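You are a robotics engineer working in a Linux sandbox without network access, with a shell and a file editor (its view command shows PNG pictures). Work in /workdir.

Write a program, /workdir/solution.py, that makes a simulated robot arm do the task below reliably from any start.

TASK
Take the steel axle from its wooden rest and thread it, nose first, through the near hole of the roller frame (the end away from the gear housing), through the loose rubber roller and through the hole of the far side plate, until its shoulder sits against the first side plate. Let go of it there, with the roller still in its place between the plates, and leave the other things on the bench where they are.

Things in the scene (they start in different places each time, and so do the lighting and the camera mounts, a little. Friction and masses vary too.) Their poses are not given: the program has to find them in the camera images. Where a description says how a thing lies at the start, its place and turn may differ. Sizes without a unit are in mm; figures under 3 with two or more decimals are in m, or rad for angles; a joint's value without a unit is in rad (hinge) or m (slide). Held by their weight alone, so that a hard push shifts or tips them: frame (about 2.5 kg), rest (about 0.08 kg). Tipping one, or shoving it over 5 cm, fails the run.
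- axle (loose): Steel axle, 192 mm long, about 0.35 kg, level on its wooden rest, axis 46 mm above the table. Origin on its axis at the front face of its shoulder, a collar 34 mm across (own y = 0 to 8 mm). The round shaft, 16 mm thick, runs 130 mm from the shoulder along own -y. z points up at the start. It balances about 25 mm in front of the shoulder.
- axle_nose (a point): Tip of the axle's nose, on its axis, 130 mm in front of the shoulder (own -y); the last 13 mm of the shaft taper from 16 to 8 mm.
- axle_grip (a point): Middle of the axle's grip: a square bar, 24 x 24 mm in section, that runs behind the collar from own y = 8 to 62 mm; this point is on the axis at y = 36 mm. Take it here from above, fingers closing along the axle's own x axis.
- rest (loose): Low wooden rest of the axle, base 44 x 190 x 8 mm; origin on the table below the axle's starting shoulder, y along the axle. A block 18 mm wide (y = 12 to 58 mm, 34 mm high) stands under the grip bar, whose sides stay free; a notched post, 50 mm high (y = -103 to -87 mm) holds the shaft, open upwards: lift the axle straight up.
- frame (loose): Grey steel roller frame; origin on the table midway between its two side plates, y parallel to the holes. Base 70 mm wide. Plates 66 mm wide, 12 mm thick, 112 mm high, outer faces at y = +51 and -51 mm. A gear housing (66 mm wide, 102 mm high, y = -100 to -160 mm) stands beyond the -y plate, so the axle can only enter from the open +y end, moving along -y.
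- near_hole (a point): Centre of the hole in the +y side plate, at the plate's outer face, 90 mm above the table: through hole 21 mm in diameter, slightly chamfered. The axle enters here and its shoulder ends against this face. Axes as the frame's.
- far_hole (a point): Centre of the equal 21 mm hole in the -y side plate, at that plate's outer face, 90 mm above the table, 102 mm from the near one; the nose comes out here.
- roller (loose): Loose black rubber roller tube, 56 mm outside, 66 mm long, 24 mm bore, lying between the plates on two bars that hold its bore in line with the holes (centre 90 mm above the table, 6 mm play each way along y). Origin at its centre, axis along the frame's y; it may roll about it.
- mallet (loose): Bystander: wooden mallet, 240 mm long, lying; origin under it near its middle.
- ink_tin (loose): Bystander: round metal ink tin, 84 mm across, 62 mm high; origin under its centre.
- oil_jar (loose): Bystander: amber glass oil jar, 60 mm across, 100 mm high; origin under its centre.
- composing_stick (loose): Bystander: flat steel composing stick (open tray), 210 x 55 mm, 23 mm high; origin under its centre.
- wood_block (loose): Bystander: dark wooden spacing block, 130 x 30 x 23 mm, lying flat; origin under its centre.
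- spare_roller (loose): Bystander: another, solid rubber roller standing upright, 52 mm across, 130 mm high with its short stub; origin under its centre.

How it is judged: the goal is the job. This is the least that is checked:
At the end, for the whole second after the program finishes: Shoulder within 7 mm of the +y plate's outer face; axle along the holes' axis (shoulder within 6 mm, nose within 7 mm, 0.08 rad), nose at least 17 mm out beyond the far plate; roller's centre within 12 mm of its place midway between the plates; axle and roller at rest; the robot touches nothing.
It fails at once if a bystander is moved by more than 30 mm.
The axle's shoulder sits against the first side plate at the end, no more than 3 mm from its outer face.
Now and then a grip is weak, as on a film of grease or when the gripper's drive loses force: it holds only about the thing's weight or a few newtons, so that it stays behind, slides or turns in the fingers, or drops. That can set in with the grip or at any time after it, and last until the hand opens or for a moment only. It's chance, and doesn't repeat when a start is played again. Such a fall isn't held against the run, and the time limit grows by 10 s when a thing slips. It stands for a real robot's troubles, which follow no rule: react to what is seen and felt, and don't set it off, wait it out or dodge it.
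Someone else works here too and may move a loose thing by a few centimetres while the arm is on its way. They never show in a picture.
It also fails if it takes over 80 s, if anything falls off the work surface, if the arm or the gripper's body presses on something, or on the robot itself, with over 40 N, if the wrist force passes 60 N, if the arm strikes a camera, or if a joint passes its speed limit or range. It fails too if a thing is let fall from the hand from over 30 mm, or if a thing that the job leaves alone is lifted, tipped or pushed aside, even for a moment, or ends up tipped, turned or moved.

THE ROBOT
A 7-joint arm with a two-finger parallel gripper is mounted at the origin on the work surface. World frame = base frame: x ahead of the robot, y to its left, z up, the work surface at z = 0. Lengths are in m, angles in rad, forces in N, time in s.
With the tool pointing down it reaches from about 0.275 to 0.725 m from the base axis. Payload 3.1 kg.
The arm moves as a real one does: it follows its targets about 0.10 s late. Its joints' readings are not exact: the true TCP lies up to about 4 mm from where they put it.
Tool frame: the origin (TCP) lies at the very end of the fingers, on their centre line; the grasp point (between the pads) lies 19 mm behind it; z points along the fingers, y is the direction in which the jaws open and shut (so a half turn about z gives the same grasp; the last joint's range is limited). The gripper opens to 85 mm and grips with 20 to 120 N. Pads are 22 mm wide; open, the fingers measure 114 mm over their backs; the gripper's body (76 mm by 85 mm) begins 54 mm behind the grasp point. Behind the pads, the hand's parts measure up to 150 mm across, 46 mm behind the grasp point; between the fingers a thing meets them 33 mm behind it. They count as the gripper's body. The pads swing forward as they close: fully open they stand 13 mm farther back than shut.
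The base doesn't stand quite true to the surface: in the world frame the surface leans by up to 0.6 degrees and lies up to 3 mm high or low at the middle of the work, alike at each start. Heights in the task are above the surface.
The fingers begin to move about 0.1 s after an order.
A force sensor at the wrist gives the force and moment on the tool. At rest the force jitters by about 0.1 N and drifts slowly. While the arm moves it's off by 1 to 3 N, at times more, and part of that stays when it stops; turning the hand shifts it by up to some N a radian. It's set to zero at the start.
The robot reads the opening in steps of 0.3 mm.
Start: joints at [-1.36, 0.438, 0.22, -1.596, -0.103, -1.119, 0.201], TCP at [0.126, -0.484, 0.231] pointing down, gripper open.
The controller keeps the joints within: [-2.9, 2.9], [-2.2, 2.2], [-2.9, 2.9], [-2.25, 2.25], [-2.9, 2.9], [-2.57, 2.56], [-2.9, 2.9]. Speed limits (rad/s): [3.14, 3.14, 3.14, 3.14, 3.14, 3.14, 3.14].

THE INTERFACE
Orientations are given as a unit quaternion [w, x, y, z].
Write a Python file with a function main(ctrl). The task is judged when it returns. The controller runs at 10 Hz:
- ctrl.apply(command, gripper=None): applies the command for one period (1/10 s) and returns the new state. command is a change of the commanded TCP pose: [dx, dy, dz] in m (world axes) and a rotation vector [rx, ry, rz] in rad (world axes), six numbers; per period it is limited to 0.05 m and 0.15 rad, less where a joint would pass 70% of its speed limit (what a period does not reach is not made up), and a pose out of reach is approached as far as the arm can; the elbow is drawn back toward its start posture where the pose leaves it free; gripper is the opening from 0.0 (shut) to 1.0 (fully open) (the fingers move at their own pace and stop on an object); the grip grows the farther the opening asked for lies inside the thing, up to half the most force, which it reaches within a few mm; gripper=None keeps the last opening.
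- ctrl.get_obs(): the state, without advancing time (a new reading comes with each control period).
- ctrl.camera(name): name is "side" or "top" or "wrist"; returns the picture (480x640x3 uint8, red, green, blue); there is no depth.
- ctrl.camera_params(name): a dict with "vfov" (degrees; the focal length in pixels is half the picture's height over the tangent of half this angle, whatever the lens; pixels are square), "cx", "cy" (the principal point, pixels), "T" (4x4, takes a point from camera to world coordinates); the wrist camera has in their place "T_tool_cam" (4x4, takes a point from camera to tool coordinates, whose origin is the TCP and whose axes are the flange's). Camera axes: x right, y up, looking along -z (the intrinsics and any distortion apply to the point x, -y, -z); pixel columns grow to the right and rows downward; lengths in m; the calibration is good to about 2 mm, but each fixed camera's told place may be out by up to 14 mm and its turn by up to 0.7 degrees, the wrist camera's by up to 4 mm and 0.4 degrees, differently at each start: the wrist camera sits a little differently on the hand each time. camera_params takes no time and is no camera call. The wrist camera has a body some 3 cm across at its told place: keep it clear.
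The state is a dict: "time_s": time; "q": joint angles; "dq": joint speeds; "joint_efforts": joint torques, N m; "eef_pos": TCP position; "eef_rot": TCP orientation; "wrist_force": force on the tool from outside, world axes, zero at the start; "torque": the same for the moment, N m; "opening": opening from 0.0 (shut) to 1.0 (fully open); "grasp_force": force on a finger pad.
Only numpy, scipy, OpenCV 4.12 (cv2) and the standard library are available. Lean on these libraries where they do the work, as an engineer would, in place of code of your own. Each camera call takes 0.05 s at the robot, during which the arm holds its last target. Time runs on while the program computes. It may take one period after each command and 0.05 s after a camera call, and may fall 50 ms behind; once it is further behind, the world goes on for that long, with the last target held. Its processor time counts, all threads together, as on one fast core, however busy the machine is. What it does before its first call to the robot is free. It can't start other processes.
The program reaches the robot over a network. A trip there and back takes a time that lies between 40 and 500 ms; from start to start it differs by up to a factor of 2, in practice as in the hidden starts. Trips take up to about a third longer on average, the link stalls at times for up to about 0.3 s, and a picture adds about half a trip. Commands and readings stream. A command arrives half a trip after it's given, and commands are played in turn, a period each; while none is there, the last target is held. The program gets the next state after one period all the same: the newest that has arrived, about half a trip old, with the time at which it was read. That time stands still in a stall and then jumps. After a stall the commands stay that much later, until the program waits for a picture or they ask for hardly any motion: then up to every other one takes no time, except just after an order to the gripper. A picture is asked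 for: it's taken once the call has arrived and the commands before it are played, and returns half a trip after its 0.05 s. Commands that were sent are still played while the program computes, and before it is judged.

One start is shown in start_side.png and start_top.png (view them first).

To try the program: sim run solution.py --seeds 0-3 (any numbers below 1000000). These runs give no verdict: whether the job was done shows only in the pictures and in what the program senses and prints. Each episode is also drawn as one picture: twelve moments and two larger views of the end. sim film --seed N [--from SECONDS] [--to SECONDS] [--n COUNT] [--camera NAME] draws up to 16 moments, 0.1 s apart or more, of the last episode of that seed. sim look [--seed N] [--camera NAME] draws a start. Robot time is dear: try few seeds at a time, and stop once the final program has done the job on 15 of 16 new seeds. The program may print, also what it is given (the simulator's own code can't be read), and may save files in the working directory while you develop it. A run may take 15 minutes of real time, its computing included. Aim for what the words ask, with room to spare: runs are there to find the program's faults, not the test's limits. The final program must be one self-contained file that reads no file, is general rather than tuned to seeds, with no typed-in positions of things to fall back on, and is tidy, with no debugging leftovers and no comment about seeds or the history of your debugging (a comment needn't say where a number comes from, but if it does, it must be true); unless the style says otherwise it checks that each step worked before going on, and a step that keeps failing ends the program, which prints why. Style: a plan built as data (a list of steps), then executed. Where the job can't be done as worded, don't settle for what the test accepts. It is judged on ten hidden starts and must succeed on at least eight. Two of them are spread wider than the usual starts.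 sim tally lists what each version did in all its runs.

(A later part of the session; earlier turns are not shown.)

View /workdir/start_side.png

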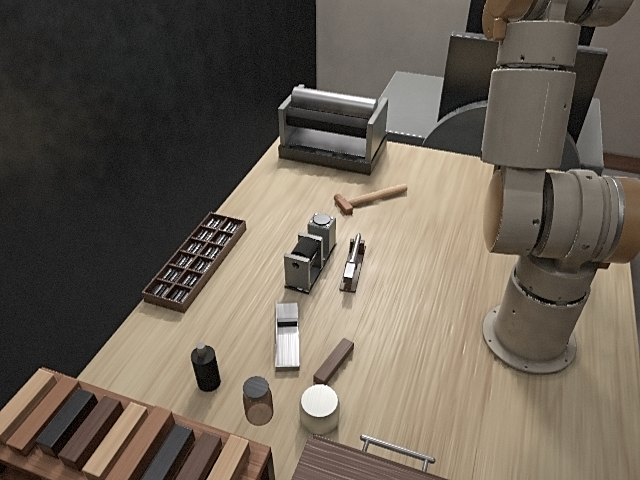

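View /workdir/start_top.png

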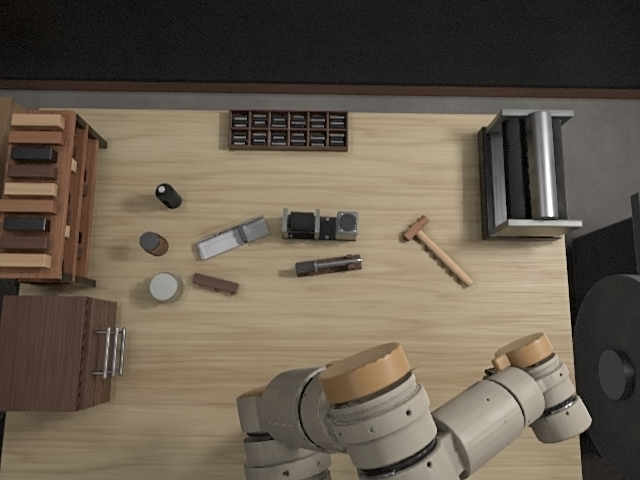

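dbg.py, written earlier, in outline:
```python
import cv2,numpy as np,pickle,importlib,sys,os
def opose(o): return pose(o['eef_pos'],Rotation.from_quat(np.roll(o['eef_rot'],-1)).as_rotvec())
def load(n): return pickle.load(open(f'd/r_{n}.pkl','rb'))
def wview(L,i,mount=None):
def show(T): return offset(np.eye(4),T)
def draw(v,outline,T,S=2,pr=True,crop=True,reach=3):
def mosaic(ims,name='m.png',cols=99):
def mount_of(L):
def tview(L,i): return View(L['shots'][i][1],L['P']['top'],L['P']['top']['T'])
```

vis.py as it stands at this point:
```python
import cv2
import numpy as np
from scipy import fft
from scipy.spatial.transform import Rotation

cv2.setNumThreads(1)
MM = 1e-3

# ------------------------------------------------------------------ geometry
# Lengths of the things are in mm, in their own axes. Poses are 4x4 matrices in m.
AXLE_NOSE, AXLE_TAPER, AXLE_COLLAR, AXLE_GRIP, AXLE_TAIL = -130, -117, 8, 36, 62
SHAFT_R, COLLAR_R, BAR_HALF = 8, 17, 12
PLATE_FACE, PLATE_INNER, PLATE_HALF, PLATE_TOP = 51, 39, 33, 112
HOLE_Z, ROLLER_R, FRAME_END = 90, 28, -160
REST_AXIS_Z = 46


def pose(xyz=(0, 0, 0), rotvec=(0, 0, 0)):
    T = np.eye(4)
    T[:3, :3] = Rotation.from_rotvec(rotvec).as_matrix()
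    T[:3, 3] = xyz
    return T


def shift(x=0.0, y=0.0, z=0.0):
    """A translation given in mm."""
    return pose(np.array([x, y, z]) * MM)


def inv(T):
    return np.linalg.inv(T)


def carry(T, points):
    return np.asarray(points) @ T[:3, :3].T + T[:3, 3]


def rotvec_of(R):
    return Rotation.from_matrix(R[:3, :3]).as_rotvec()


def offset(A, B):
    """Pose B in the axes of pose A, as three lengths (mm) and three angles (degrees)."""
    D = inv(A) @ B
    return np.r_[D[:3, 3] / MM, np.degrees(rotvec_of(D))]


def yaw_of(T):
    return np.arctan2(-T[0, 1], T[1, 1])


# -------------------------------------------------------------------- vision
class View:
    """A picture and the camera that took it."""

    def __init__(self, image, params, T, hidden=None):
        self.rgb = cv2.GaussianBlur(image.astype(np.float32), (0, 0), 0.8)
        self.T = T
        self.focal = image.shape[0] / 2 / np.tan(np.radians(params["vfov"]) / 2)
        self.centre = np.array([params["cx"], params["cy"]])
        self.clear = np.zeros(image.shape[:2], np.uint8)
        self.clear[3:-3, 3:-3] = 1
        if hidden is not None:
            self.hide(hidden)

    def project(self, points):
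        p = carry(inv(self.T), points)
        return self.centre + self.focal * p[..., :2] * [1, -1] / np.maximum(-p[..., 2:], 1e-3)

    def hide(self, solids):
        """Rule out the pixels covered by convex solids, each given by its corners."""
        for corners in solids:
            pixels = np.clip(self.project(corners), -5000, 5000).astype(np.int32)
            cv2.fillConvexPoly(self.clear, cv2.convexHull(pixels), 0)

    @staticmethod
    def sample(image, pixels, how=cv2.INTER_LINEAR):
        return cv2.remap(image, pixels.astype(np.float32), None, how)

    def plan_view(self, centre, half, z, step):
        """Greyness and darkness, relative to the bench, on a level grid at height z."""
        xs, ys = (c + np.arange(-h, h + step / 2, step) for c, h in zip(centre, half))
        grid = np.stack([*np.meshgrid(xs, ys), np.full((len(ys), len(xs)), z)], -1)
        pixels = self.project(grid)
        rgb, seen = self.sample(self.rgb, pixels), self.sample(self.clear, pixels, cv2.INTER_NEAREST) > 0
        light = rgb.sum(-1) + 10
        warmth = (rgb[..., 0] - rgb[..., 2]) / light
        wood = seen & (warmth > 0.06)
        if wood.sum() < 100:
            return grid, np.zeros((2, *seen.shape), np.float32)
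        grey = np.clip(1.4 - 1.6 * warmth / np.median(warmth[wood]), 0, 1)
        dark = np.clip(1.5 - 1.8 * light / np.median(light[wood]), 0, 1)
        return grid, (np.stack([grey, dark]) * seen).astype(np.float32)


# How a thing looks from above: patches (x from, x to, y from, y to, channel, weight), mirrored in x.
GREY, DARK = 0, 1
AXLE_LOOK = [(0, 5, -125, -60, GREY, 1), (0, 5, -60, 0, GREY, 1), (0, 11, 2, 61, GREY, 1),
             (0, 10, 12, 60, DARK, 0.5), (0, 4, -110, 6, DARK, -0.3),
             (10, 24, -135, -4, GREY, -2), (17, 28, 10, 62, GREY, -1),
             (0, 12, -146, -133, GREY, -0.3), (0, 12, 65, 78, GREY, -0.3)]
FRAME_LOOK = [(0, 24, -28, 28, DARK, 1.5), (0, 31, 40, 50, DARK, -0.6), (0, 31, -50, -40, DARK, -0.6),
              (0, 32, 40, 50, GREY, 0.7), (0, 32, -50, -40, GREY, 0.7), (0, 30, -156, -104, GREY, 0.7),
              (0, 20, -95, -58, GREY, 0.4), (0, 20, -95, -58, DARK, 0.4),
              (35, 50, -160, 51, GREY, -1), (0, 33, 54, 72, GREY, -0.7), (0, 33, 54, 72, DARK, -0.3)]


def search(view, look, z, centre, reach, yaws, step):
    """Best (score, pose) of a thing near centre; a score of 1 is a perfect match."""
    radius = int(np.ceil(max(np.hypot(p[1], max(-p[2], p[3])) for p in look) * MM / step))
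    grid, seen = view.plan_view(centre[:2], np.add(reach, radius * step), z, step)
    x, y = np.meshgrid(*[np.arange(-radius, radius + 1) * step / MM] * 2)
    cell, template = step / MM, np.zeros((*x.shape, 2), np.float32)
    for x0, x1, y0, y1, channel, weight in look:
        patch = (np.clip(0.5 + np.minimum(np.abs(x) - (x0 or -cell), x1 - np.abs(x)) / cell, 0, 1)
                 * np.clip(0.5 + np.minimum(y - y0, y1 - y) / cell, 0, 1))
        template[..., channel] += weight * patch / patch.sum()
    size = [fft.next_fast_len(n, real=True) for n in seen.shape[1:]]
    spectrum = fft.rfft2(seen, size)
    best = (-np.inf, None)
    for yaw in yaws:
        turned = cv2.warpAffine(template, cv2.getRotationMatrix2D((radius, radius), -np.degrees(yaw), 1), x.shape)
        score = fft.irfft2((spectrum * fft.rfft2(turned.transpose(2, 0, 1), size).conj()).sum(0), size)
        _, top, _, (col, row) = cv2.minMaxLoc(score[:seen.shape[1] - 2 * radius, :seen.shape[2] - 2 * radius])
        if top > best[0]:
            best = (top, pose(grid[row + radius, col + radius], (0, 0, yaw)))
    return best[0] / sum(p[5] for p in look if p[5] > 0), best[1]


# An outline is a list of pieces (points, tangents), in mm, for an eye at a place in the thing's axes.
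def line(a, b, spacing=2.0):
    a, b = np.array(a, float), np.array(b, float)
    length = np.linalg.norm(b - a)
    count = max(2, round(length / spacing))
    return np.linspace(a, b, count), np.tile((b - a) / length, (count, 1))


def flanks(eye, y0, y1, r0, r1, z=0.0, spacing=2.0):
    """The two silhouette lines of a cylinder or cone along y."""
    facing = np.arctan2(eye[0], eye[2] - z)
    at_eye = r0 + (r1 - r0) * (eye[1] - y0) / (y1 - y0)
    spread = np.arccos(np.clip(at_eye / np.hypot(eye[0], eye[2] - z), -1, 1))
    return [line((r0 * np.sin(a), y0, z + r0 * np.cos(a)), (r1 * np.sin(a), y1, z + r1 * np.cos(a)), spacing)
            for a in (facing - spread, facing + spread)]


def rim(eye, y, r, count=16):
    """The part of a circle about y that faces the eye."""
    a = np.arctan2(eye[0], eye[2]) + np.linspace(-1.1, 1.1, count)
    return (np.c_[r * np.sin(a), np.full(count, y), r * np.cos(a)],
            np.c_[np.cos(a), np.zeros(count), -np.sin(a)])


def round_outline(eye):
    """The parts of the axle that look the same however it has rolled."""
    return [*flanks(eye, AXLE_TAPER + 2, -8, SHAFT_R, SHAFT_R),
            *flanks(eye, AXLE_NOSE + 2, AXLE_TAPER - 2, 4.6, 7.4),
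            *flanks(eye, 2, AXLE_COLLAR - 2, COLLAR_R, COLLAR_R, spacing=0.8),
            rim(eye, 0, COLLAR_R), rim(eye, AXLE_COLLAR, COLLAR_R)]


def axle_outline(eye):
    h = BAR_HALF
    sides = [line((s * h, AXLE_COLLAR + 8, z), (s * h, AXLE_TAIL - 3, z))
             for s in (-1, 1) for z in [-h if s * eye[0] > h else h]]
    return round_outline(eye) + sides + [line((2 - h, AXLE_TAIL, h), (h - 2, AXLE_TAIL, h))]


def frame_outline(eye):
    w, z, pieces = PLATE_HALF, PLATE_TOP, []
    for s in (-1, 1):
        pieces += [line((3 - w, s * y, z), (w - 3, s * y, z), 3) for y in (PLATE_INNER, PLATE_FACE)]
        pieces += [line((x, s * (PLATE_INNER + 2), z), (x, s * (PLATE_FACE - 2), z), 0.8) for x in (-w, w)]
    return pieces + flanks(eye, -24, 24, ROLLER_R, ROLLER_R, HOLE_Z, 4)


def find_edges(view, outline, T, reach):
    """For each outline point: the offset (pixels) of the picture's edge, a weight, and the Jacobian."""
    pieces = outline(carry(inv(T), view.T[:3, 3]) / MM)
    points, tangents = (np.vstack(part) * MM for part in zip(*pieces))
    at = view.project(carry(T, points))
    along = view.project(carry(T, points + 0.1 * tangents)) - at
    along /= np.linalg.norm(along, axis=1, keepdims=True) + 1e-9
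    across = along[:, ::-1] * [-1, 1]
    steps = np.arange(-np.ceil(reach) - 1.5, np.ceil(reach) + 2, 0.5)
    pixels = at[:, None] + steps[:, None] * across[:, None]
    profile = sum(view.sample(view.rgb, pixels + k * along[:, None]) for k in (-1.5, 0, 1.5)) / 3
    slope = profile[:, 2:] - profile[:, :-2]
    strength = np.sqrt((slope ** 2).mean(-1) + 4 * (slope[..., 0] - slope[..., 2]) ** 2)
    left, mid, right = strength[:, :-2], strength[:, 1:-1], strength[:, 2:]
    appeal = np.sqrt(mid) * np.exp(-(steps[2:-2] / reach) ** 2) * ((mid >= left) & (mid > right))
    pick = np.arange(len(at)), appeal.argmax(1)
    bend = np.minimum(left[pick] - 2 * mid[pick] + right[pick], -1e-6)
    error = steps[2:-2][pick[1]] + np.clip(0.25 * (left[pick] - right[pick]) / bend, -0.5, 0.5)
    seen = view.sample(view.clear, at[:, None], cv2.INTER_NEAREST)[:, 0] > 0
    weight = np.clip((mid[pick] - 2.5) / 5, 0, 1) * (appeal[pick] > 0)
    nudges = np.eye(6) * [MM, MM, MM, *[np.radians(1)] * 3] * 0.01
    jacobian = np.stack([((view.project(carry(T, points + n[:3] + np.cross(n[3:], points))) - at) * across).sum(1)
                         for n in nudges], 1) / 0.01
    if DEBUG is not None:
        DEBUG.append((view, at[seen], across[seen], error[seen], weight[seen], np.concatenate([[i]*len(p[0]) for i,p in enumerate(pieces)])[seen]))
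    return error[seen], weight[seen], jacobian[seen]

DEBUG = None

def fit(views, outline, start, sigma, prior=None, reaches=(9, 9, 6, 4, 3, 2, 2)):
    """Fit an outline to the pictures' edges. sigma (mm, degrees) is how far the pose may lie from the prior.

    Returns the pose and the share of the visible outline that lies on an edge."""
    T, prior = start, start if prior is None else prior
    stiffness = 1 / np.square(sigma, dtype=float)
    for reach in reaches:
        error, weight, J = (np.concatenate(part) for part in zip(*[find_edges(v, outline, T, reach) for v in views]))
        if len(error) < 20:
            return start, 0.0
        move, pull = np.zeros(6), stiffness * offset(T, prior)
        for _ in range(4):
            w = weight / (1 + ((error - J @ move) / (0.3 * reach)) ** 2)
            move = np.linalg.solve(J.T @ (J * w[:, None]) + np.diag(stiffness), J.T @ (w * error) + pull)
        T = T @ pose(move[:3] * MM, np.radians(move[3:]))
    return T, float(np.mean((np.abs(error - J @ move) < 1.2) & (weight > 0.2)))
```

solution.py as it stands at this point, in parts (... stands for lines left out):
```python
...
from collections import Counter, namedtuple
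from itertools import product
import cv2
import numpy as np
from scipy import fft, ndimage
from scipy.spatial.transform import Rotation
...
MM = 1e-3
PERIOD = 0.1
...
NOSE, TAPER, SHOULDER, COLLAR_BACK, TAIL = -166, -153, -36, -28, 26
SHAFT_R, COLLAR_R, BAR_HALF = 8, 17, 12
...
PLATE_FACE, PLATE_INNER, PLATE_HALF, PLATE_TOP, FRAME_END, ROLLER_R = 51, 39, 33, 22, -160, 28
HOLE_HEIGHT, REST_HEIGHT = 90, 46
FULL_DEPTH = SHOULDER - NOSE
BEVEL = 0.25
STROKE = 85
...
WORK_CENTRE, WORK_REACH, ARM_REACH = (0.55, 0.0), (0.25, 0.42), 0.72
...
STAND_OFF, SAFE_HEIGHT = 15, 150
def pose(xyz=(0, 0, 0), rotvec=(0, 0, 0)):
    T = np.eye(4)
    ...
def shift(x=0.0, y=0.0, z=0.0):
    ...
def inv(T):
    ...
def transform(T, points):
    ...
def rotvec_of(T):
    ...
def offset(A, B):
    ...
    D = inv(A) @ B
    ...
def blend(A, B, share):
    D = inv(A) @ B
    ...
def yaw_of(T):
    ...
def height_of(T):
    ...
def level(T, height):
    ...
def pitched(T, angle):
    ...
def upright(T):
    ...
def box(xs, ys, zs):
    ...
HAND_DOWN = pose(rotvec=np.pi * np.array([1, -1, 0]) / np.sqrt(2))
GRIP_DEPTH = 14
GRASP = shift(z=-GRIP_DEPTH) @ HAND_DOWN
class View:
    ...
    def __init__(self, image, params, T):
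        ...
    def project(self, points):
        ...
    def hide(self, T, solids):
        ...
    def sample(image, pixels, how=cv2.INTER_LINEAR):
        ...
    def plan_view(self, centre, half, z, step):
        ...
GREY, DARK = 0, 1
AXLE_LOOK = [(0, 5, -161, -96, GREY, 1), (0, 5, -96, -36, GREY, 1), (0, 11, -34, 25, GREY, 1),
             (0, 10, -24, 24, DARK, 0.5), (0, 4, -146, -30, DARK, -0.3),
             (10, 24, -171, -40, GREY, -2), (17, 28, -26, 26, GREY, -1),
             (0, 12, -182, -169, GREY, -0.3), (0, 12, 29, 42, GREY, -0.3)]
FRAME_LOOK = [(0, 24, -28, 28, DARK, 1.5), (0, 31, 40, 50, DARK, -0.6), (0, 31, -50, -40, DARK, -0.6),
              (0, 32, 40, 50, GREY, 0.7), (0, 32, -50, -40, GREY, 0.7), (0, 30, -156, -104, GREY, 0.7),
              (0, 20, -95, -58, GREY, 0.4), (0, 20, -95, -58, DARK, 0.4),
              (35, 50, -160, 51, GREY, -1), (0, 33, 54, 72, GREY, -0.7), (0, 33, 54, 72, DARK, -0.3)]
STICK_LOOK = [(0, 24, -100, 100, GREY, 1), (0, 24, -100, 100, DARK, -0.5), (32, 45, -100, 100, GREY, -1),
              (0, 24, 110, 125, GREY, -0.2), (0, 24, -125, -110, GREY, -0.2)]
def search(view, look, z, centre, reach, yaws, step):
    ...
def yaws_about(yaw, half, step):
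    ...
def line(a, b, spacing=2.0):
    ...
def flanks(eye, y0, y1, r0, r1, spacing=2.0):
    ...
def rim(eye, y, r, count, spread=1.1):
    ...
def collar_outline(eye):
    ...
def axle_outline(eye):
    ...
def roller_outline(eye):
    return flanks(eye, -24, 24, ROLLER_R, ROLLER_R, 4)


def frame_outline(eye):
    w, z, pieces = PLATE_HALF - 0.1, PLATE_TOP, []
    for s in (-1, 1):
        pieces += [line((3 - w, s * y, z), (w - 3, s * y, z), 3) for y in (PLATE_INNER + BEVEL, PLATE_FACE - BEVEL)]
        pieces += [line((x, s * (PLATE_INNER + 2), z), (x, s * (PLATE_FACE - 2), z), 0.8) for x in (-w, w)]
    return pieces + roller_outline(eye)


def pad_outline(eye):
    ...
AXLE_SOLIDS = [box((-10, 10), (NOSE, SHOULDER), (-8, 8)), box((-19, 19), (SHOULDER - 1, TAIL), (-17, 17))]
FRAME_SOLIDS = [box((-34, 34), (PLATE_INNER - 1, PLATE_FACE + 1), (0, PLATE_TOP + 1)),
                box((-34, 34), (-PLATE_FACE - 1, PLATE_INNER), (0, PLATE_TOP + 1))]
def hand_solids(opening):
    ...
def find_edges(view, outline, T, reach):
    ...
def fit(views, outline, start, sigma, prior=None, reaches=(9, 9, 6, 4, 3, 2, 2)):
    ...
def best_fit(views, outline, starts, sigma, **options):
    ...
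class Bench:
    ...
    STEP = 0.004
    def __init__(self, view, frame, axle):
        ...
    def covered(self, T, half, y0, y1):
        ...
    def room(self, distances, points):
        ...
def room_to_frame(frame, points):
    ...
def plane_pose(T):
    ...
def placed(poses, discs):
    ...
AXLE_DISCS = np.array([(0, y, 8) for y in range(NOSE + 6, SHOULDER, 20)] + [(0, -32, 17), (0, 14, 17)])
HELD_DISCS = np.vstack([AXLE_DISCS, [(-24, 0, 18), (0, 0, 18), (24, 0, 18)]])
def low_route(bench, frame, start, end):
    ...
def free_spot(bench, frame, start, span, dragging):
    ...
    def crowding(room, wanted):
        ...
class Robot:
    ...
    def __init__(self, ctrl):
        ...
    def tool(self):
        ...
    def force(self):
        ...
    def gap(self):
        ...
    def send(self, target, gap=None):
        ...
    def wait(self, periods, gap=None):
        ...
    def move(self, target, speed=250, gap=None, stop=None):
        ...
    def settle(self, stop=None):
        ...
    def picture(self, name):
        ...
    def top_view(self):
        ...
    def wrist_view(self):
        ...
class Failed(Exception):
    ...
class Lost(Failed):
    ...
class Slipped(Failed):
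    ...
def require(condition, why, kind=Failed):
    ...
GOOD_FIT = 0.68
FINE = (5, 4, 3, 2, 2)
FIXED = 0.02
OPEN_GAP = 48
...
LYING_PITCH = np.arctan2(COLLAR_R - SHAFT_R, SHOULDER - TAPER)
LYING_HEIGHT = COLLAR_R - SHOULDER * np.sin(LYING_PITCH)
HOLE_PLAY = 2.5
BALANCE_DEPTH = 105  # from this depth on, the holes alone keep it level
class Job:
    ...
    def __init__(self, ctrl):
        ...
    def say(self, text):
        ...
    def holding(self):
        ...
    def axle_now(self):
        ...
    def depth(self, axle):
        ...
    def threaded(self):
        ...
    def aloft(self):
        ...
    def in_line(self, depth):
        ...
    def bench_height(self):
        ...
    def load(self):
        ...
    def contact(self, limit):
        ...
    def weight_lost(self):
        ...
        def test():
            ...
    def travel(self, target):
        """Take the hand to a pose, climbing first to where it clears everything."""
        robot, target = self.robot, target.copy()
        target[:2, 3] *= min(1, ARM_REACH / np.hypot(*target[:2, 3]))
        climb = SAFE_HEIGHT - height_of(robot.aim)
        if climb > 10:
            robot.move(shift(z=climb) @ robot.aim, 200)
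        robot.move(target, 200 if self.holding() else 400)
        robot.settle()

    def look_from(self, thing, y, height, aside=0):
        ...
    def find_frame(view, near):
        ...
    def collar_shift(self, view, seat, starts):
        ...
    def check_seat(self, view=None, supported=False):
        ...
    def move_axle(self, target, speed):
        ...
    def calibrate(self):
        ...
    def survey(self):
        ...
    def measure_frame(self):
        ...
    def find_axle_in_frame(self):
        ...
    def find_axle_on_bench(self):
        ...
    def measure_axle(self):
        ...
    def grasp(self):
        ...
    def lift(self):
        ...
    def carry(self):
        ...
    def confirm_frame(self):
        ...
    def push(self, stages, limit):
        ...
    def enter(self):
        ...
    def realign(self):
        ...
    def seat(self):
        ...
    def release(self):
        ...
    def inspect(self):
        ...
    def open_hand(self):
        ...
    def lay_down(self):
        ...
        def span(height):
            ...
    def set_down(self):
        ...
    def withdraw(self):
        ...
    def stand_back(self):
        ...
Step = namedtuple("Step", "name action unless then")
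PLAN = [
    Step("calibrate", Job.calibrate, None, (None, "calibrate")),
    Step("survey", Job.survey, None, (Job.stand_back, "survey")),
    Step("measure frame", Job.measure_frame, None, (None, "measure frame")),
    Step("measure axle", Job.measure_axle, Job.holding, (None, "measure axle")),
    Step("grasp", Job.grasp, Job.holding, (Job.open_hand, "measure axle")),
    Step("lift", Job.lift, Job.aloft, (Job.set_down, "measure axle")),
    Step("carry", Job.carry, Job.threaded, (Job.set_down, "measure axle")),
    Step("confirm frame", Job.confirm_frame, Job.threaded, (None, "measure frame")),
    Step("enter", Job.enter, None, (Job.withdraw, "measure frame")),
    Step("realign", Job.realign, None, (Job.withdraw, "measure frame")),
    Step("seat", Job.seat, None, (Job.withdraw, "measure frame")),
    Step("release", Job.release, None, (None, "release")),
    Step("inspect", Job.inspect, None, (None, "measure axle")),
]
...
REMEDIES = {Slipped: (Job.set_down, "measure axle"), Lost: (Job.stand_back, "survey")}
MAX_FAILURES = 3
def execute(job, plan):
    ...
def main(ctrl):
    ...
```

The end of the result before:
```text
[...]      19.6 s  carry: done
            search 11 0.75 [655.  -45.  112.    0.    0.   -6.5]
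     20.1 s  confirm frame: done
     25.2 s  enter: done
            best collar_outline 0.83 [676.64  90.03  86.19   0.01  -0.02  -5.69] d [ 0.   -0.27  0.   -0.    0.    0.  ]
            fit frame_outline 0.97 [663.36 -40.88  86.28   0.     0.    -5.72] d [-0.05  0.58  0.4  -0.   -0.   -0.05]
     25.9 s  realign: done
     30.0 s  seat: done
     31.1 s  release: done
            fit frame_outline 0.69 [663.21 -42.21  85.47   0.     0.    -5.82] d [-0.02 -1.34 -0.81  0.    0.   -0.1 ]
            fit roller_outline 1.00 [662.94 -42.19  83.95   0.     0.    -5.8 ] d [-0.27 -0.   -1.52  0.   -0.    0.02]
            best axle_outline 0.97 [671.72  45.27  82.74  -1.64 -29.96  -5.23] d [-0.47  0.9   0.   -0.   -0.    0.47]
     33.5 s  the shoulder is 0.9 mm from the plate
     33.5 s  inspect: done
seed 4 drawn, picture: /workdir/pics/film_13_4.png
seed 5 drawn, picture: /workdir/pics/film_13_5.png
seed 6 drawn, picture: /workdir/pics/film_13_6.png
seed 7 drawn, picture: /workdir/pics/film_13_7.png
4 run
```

```bash
cd /workdir; cat > t10.py <<'E'
from dbg import *
ims=[]
for n,F0 in (('f4aba',(458,-33,-9.1)),('1f075',(624,-1.2,-4.84)),('31e9d',(463,-132,-2.5)),('4c0ea',(663,-41.5,-5.7))):
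    L=load(n); M=mount_of(L); F=pose((F0[0]*MM,F0[1]*MM,.086),(0,0,np.radians(F0[2])))
    for i in (2,3,-1):
        v=wview(L,i,M)
        q,X=fit([v],frame_outline,F,(10,10,5,.02,.02,5)); print(n,i,'%.2f'%q,show(X)); im=draw(v,frame_outline,X,3 if i==3 else 2)
        if i!=2: ims.append(im if i==3 else draw(v,frame_outline,X,2,False,False)[:760,400:880])
        q,X=fit([v],frame_outline,F,(10,10,5,2,2,5)); print('      free','%.2f'%q,show(X))
mosaic(ims,cols=4)
E
python3 t10.py
```

View /workdir/m.png

```text
f4aba 2 0.94 [457.59 -32.88  86.44   0.     0.    -9.26]
    0:-0.54 1:0.78 2:-0.57 3:0.14 4:0.89 5:-0.44 6:-0.12 7:0.51 8:0.00 9:-0.48
      free 0.90 [457.48 -32.59  86.02   1.09   0.74  -9.11]
f4aba 3 0.69 [458.2  -32.88  85.61   0.    -0.    -9.11]
    0:-1.83 1:0.21 2:-0.18 3:0.07 4:0.35 5:-1.38 6:-0.62 7:0.53 8:1.26 9:-0.91
      free 0.70 [458.41 -32.58  86.01   1.06  -0.71  -9.09]
f4aba -1 0.87 [457.8  -33.49  85.61   0.     0.    -8.88]
    0:-0.92 1:1.00 2:-0.01 3:-0.08 4:0.86 5:-0.92 6:0.00 7:0.03 8:1.53 9:-0.32
      free 0.86 [457.73 -33.45  85.71   0.14   0.28  -8.9 ]
1f075 2 0.85 [623.78  -1.65  87.06   0.     0.    -4.85]
    0:-1.16 1:0.41 2:-0.45 3:0.14 4:0.50 5:-0.55 6:-0.03 7:0.41 8:-2.61 9:-0.51
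      free 0.80 [623.52  -1.35  86.79   0.8    1.06  -4.75]
1f075 3 0.81 [624.05  -1.13  86.71   0.    -0.    -4.84]
    0:-1.52 1:0.30 2:-0.05 3:-0.01 4:0.37 5:-1.29 6:-0.70 7:0.18 8:0.89 9:-1.05
      free 0.76 [624.38  -0.97  87.08   0.67  -1.3   -4.78]
1f075 -1 0.80 [623.76  -1.6   86.43   0.     0.    -4.75]
    0:-1.47 1:0.10 2:-0.01 3:-0.06 4:0.40 5:-1.17 6:-0.43 7:0.44 8:1.02 9:-0.67
      free 0.79 [623.99  -1.44  86.52   0.73  -0.72  -4.74]
31e9d 2 0.85 [ 462.38 -132.8    87.57    0.      0.     -2.75]
    0:-1.74 1:0.18 2:-1.13 3:0.19 4:0.90 5:-0.48 6:0.03 7:0.46 8:-0.47 9:-0.26
      free 0.84 [ 462.32 -132.17   86.42    0.9     0.97   -2.49]
31e9d 3 0.65 [ 463.59 -131.74   85.86    0.      0.     -2.49]
    0:-1.75 1:0.24 2:-0.07 3:0.05 4:0.48 5:-1.32 6:-0.49 7:0.34 8:1.62 9:-0.94
      free 0.72 [ 463.38 -131.44   86.23    0.87    0.7    -2.46]
31e9d -1 0.69 [ 462.81 -134.12   86.39    0.      0.     -2.52]
    0:-1.34 1:0.23 2:-0.10 3:0.02 4:1.37 5:-0.67 6:-0.23 7:0.31 8:1.59 9:-1.03
      free 0.65 [ 462.57 -133.98   86.46    0.55    0.83   -2.52]
4c0ea 2 0.88 [662.46 -41.45  87.92   0.     0.    -5.76]
    0:-1.55 1:0.28 2:-1.06 3:-0.02 4:0.83 5:-0.44 6:0.11 7:0.26 8:-0.59 9:-0.82
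      free 0.88 [662.19 -40.85  86.78   1.07   1.74  -5.55]
4c0ea 3 0.71 [663.35 -41.46  85.88   0.    -0.    -5.67]
    0:-1.54 1:0.43 2:-0.18 3:0.29 4:0.20 5:-1.72 6:-0.73 7:0.52 8:0.37 9:-1.24
      free 0.76 [663.48 -41.09  86.42   1.41  -0.59  -5.63]
4c0ea -1 0.69 [663.21 -42.21  85.44   0.    -0.    -5.83]
    0:-1.47 1:0.57 2:-0.14 3:0.13 4:0.33 5:-1.76 6:-0.09 7:0.30 8:0.32 9:-1.32
      free 0.68 [663.19 -42.11  85.47   0.55   0.03  -5.83]
```

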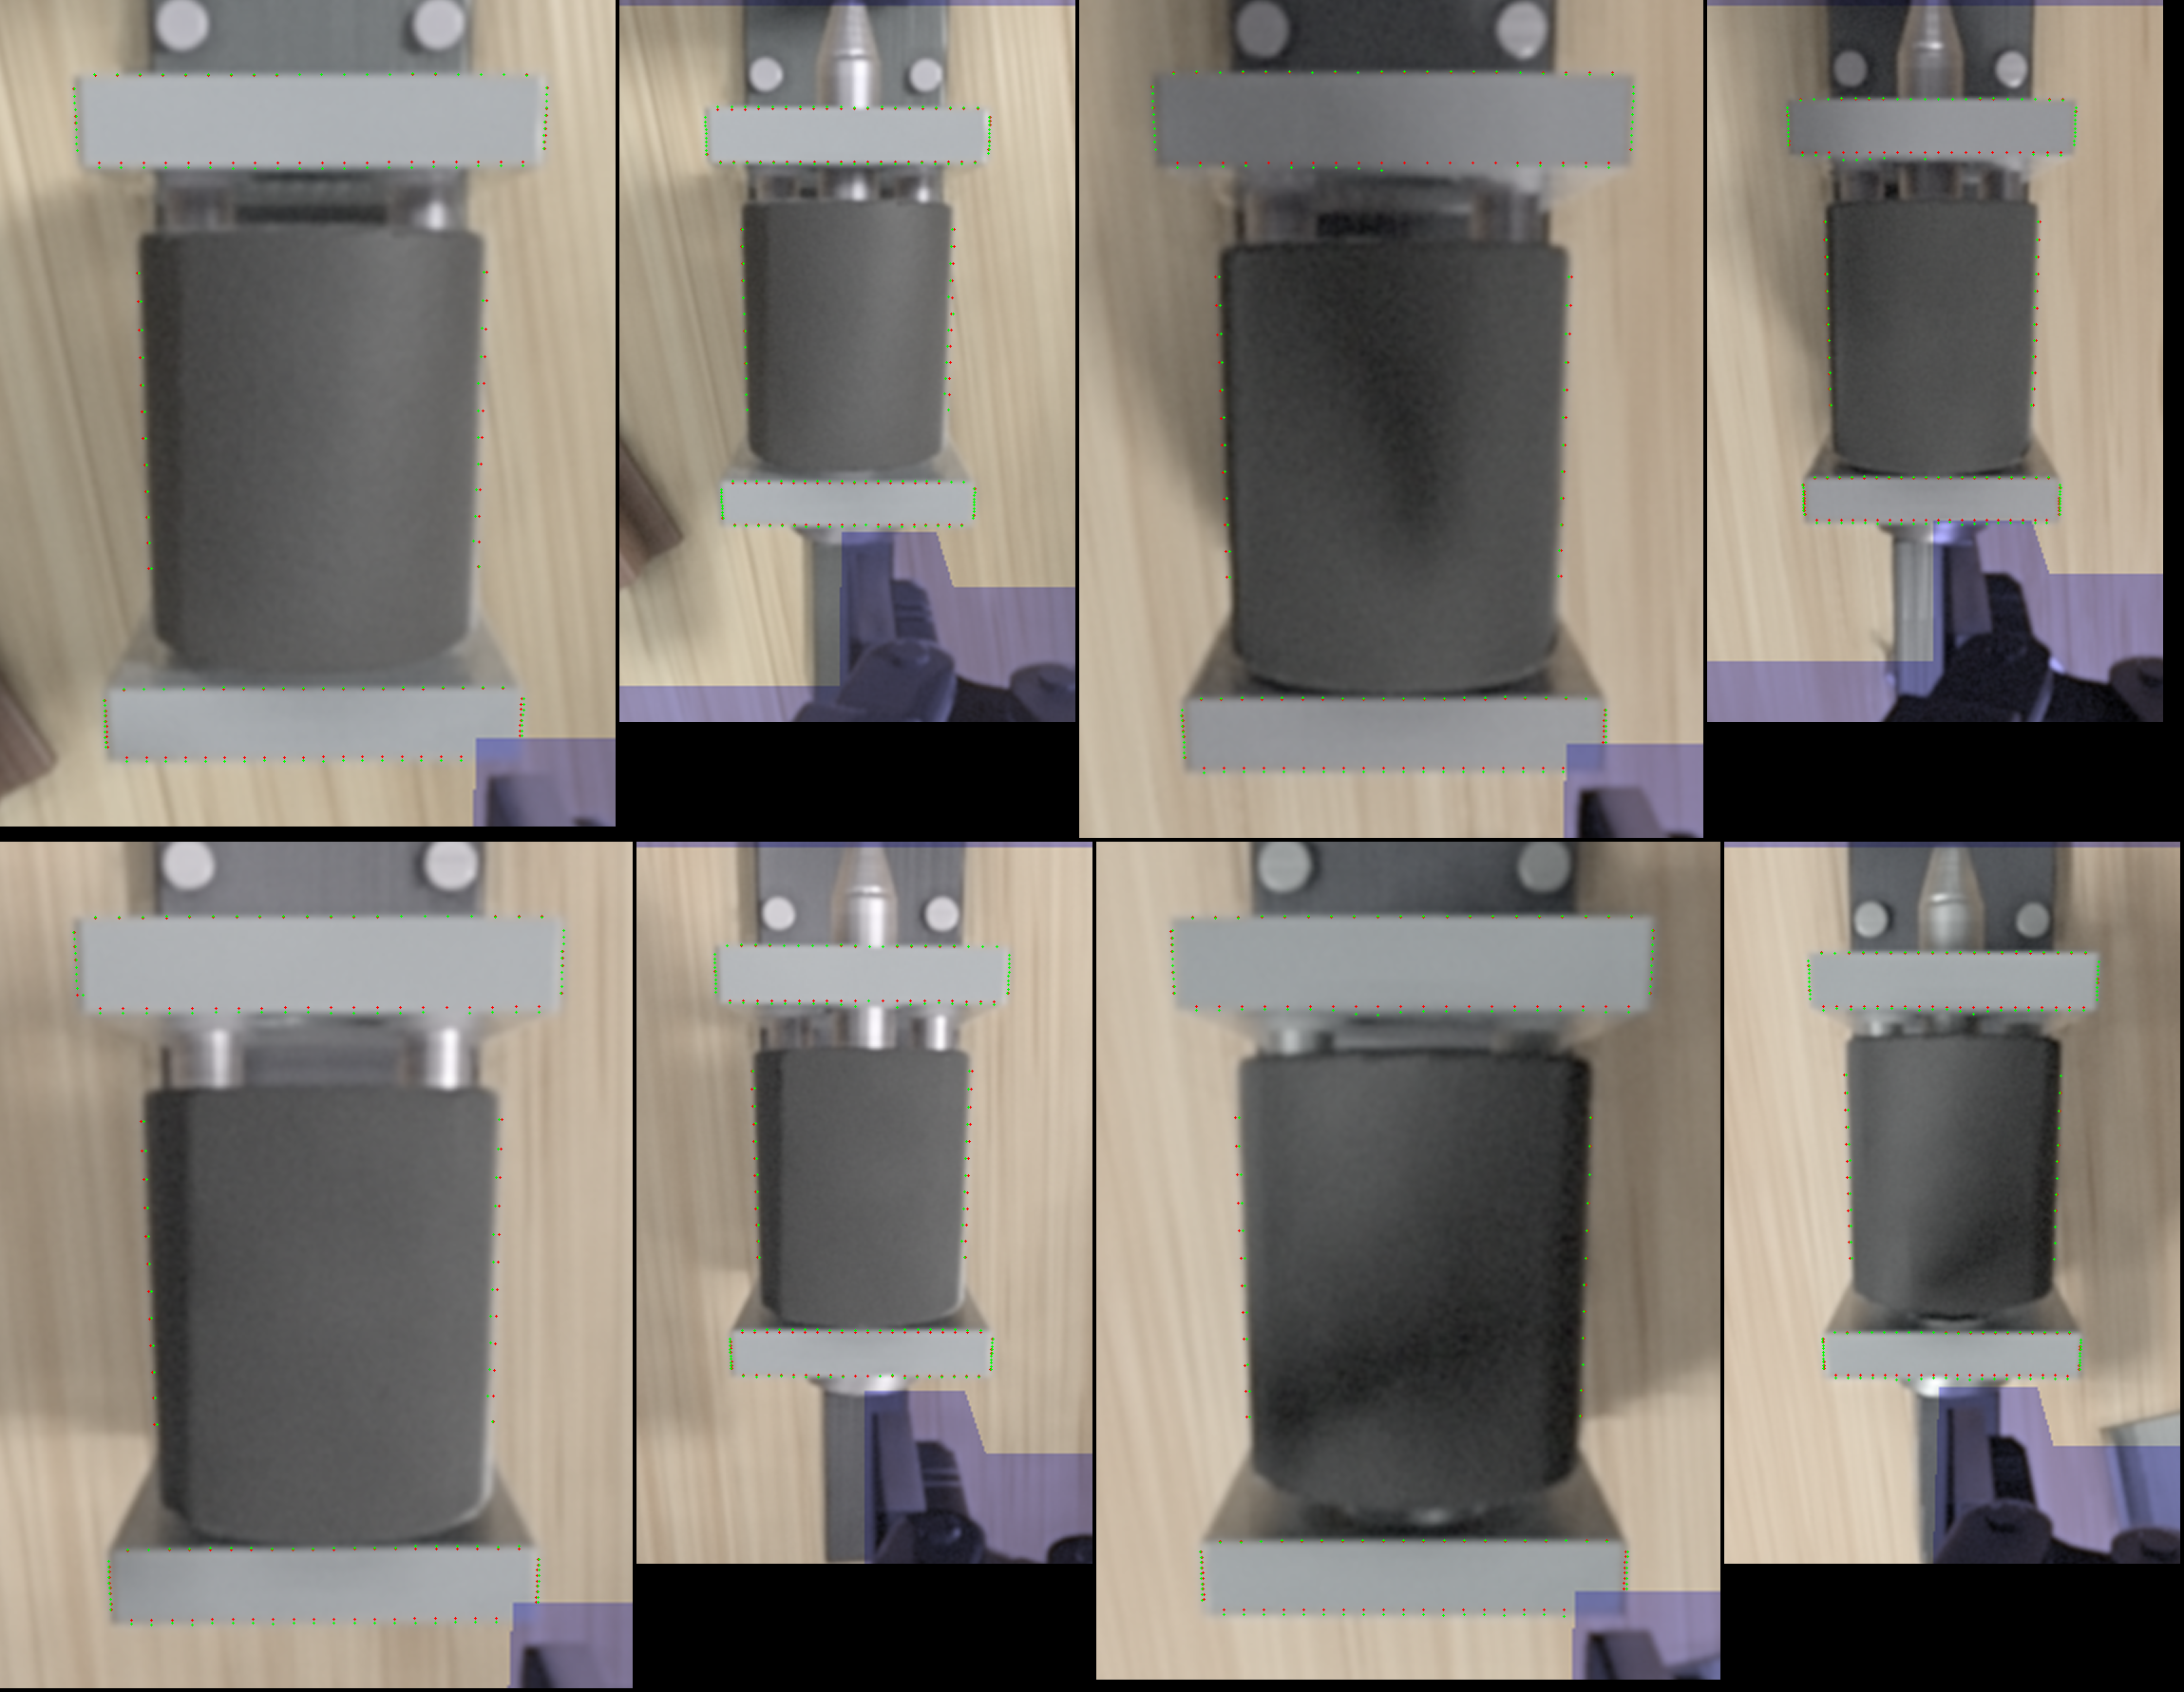

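```bash
cd /workdir; python3 - <<'E'
s=open('solution.py').read()
s=s.replace("w, z, pieces = PLATE_HALF - 0.1, PLATE_TOP, []","w, z, pieces = PLATE_HALF, PLATE_TOP, []")
s=s.replace("for y in (PLATE_INNER + BEVEL, PLATE_FACE - BEVEL)]","for y in (PLATE_INNER, PLATE_FACE)]")
s=s.replace("flanks(eye, -24, 24, ROLLER_R, ROLLER_R, 4)","flanks(eye, -24, 24, ROLLER_R - BEVEL, ROLLER_R - BEVEL, 4)")
s=s.replace("        robot.move(target, 200 if self.holding() else 400)\n","        speed, gap = (200, None) if self.holding() else (400, STROKE)\n        robot.move(target, speed, gap)\n")
open('solution.py','w').write(s)
E
python3 t10.py
```

```text
f4aba 2 0.95 [457.68 -32.84  86.08   0.     0.    -9.21]
    0:-0.18 1:0.34 2:-0.52 3:0.38 4:0.35 5:-0.30 6:-0.06 7:0.41 8:-0.50 9:-0.17
      free 0.93 [457.87 -32.27  85.04   1.03  -0.08  -9.14]
f4aba 3 0.99 [458.27 -32.62  85.44   0.    -0.    -9.11]
    0:-0.40 1:0.37 2:-0.24 3:0.34 4:0.33 5:-0.45 6:-0.48 7:0.35 8:0.70 9:-0.37
      free 1.00 [458.35 -32.46  85.27   0.8   -0.34  -9.11]
f4aba -1 0.96 [457.86 -33.49  85.5    0.    -0.    -8.94]
    0:-0.17 1:0.39 2:-0.11 3:0.20 4:0.36 5:-0.47 6:-0.05 7:-0.37 8:1.04 9:0.03
      free 0.99 [457.99 -33.41  85.35   0.35  -0.49  -8.95]
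1f075 2 0.92 [623.97  -1.28  86.27   0.     0.    -4.79]
    0:-0.45 1:0.43 2:-0.28 3:0.41 4:0.23 5:-0.29 6:-0.08 7:0.20 8:1.33 9:-0.26
      free 0.94 [624.12  -0.79  85.37   0.97  -0.29  -4.81]
1f075 3 0.95 [624.05  -0.87  86.55   0.    -0.    -4.82]
    0:-0.40 1:0.33 2:-0.24 3:0.17 4:0.25 5:-0.36 6:-0.46 7:0.14 8:0.34 9:-0.37
      free 0.95 [624.06  -0.77  86.47   0.57  -0.11  -4.8 ]
1f075 -1 0.88 [623.81  -1.36  86.18   0.    -0.    -4.75]
    0:-2.03 1:0.18 2:-0.08 3:0.20 4:0.34 5:-0.58 6:-0.41 7:0.21 8:0.39 9:-0.17
      free 0.89 [623.88  -1.21  86.13   0.69  -0.3   -4.75]
31e9d 2 0.92 [ 462.65 -132.31   86.35    0.      0.     -2.52]
    0:-0.78 1:0.22 2:-0.50 3:0.66 4:0.40 5:-0.23 6:-0.08 7:0.49 8:-1.34 9:-0.06
      free 0.89 [ 462.68 -131.89   85.6     0.72    0.03   -2.51]
31e9d 3 0.97 [ 463.61 -131.48   85.67    0.     -0.     -2.5 ]
    0:-0.29 1:0.35 2:-0.31 3:0.16 4:0.38 5:-0.45 6:-0.40 7:0.15 8:1.04 9:-0.31
      free 0.97 [ 463.67 -131.32   85.51    0.65   -0.25   -2.48]
31e9d -1 0.94 [ 462.83 -134.02   85.51    0.     -0.     -2.53]
    0:-0.35 1:0.16 2:0.02 3:-0.01 4:0.48 5:-0.55 6:-0.41 7:0.31 8:0.96 9:-0.34
      free 0.96 [ 462.86 -133.94   85.49    0.34   -0.14   -2.52]
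4c0ea 2 0.95 [662.56 -41.09  86.94   0.     0.    -5.75]
    0:-0.89 1:0.22 2:-0.99 3:0.01 4:0.34 5:-0.31 6:0.06 7:0.23 8:-1.17 9:-0.37
      free 0.95 [662.46 -40.54  86.02   0.98   1.05  -5.57]
4c0ea 3 0.99 [663.26 -41.22  86.12   0.     0.    -5.68]
    0:-0.15 1:0.33 2:-0.75 3:0.34 4:0.39 5:-0.69 6:-0.22 7:0.45 8:0.16 9:-0.53
      free 0.99 [663.25 -40.92  85.82   1.25   0.28  -5.63]
4c0ea -1 0.97 [663.14 -41.98  85.56   0.     0.    -5.87]
    0:-0.37 1:0.48 2:-0.69 3:0.15 4:0.34 5:-0.74 6:0.31 7:0.12 8:-0.04 9:-0.65
      free 0.99 [663.04 -41.75  85.36   0.96   0.63  -5.82]
```

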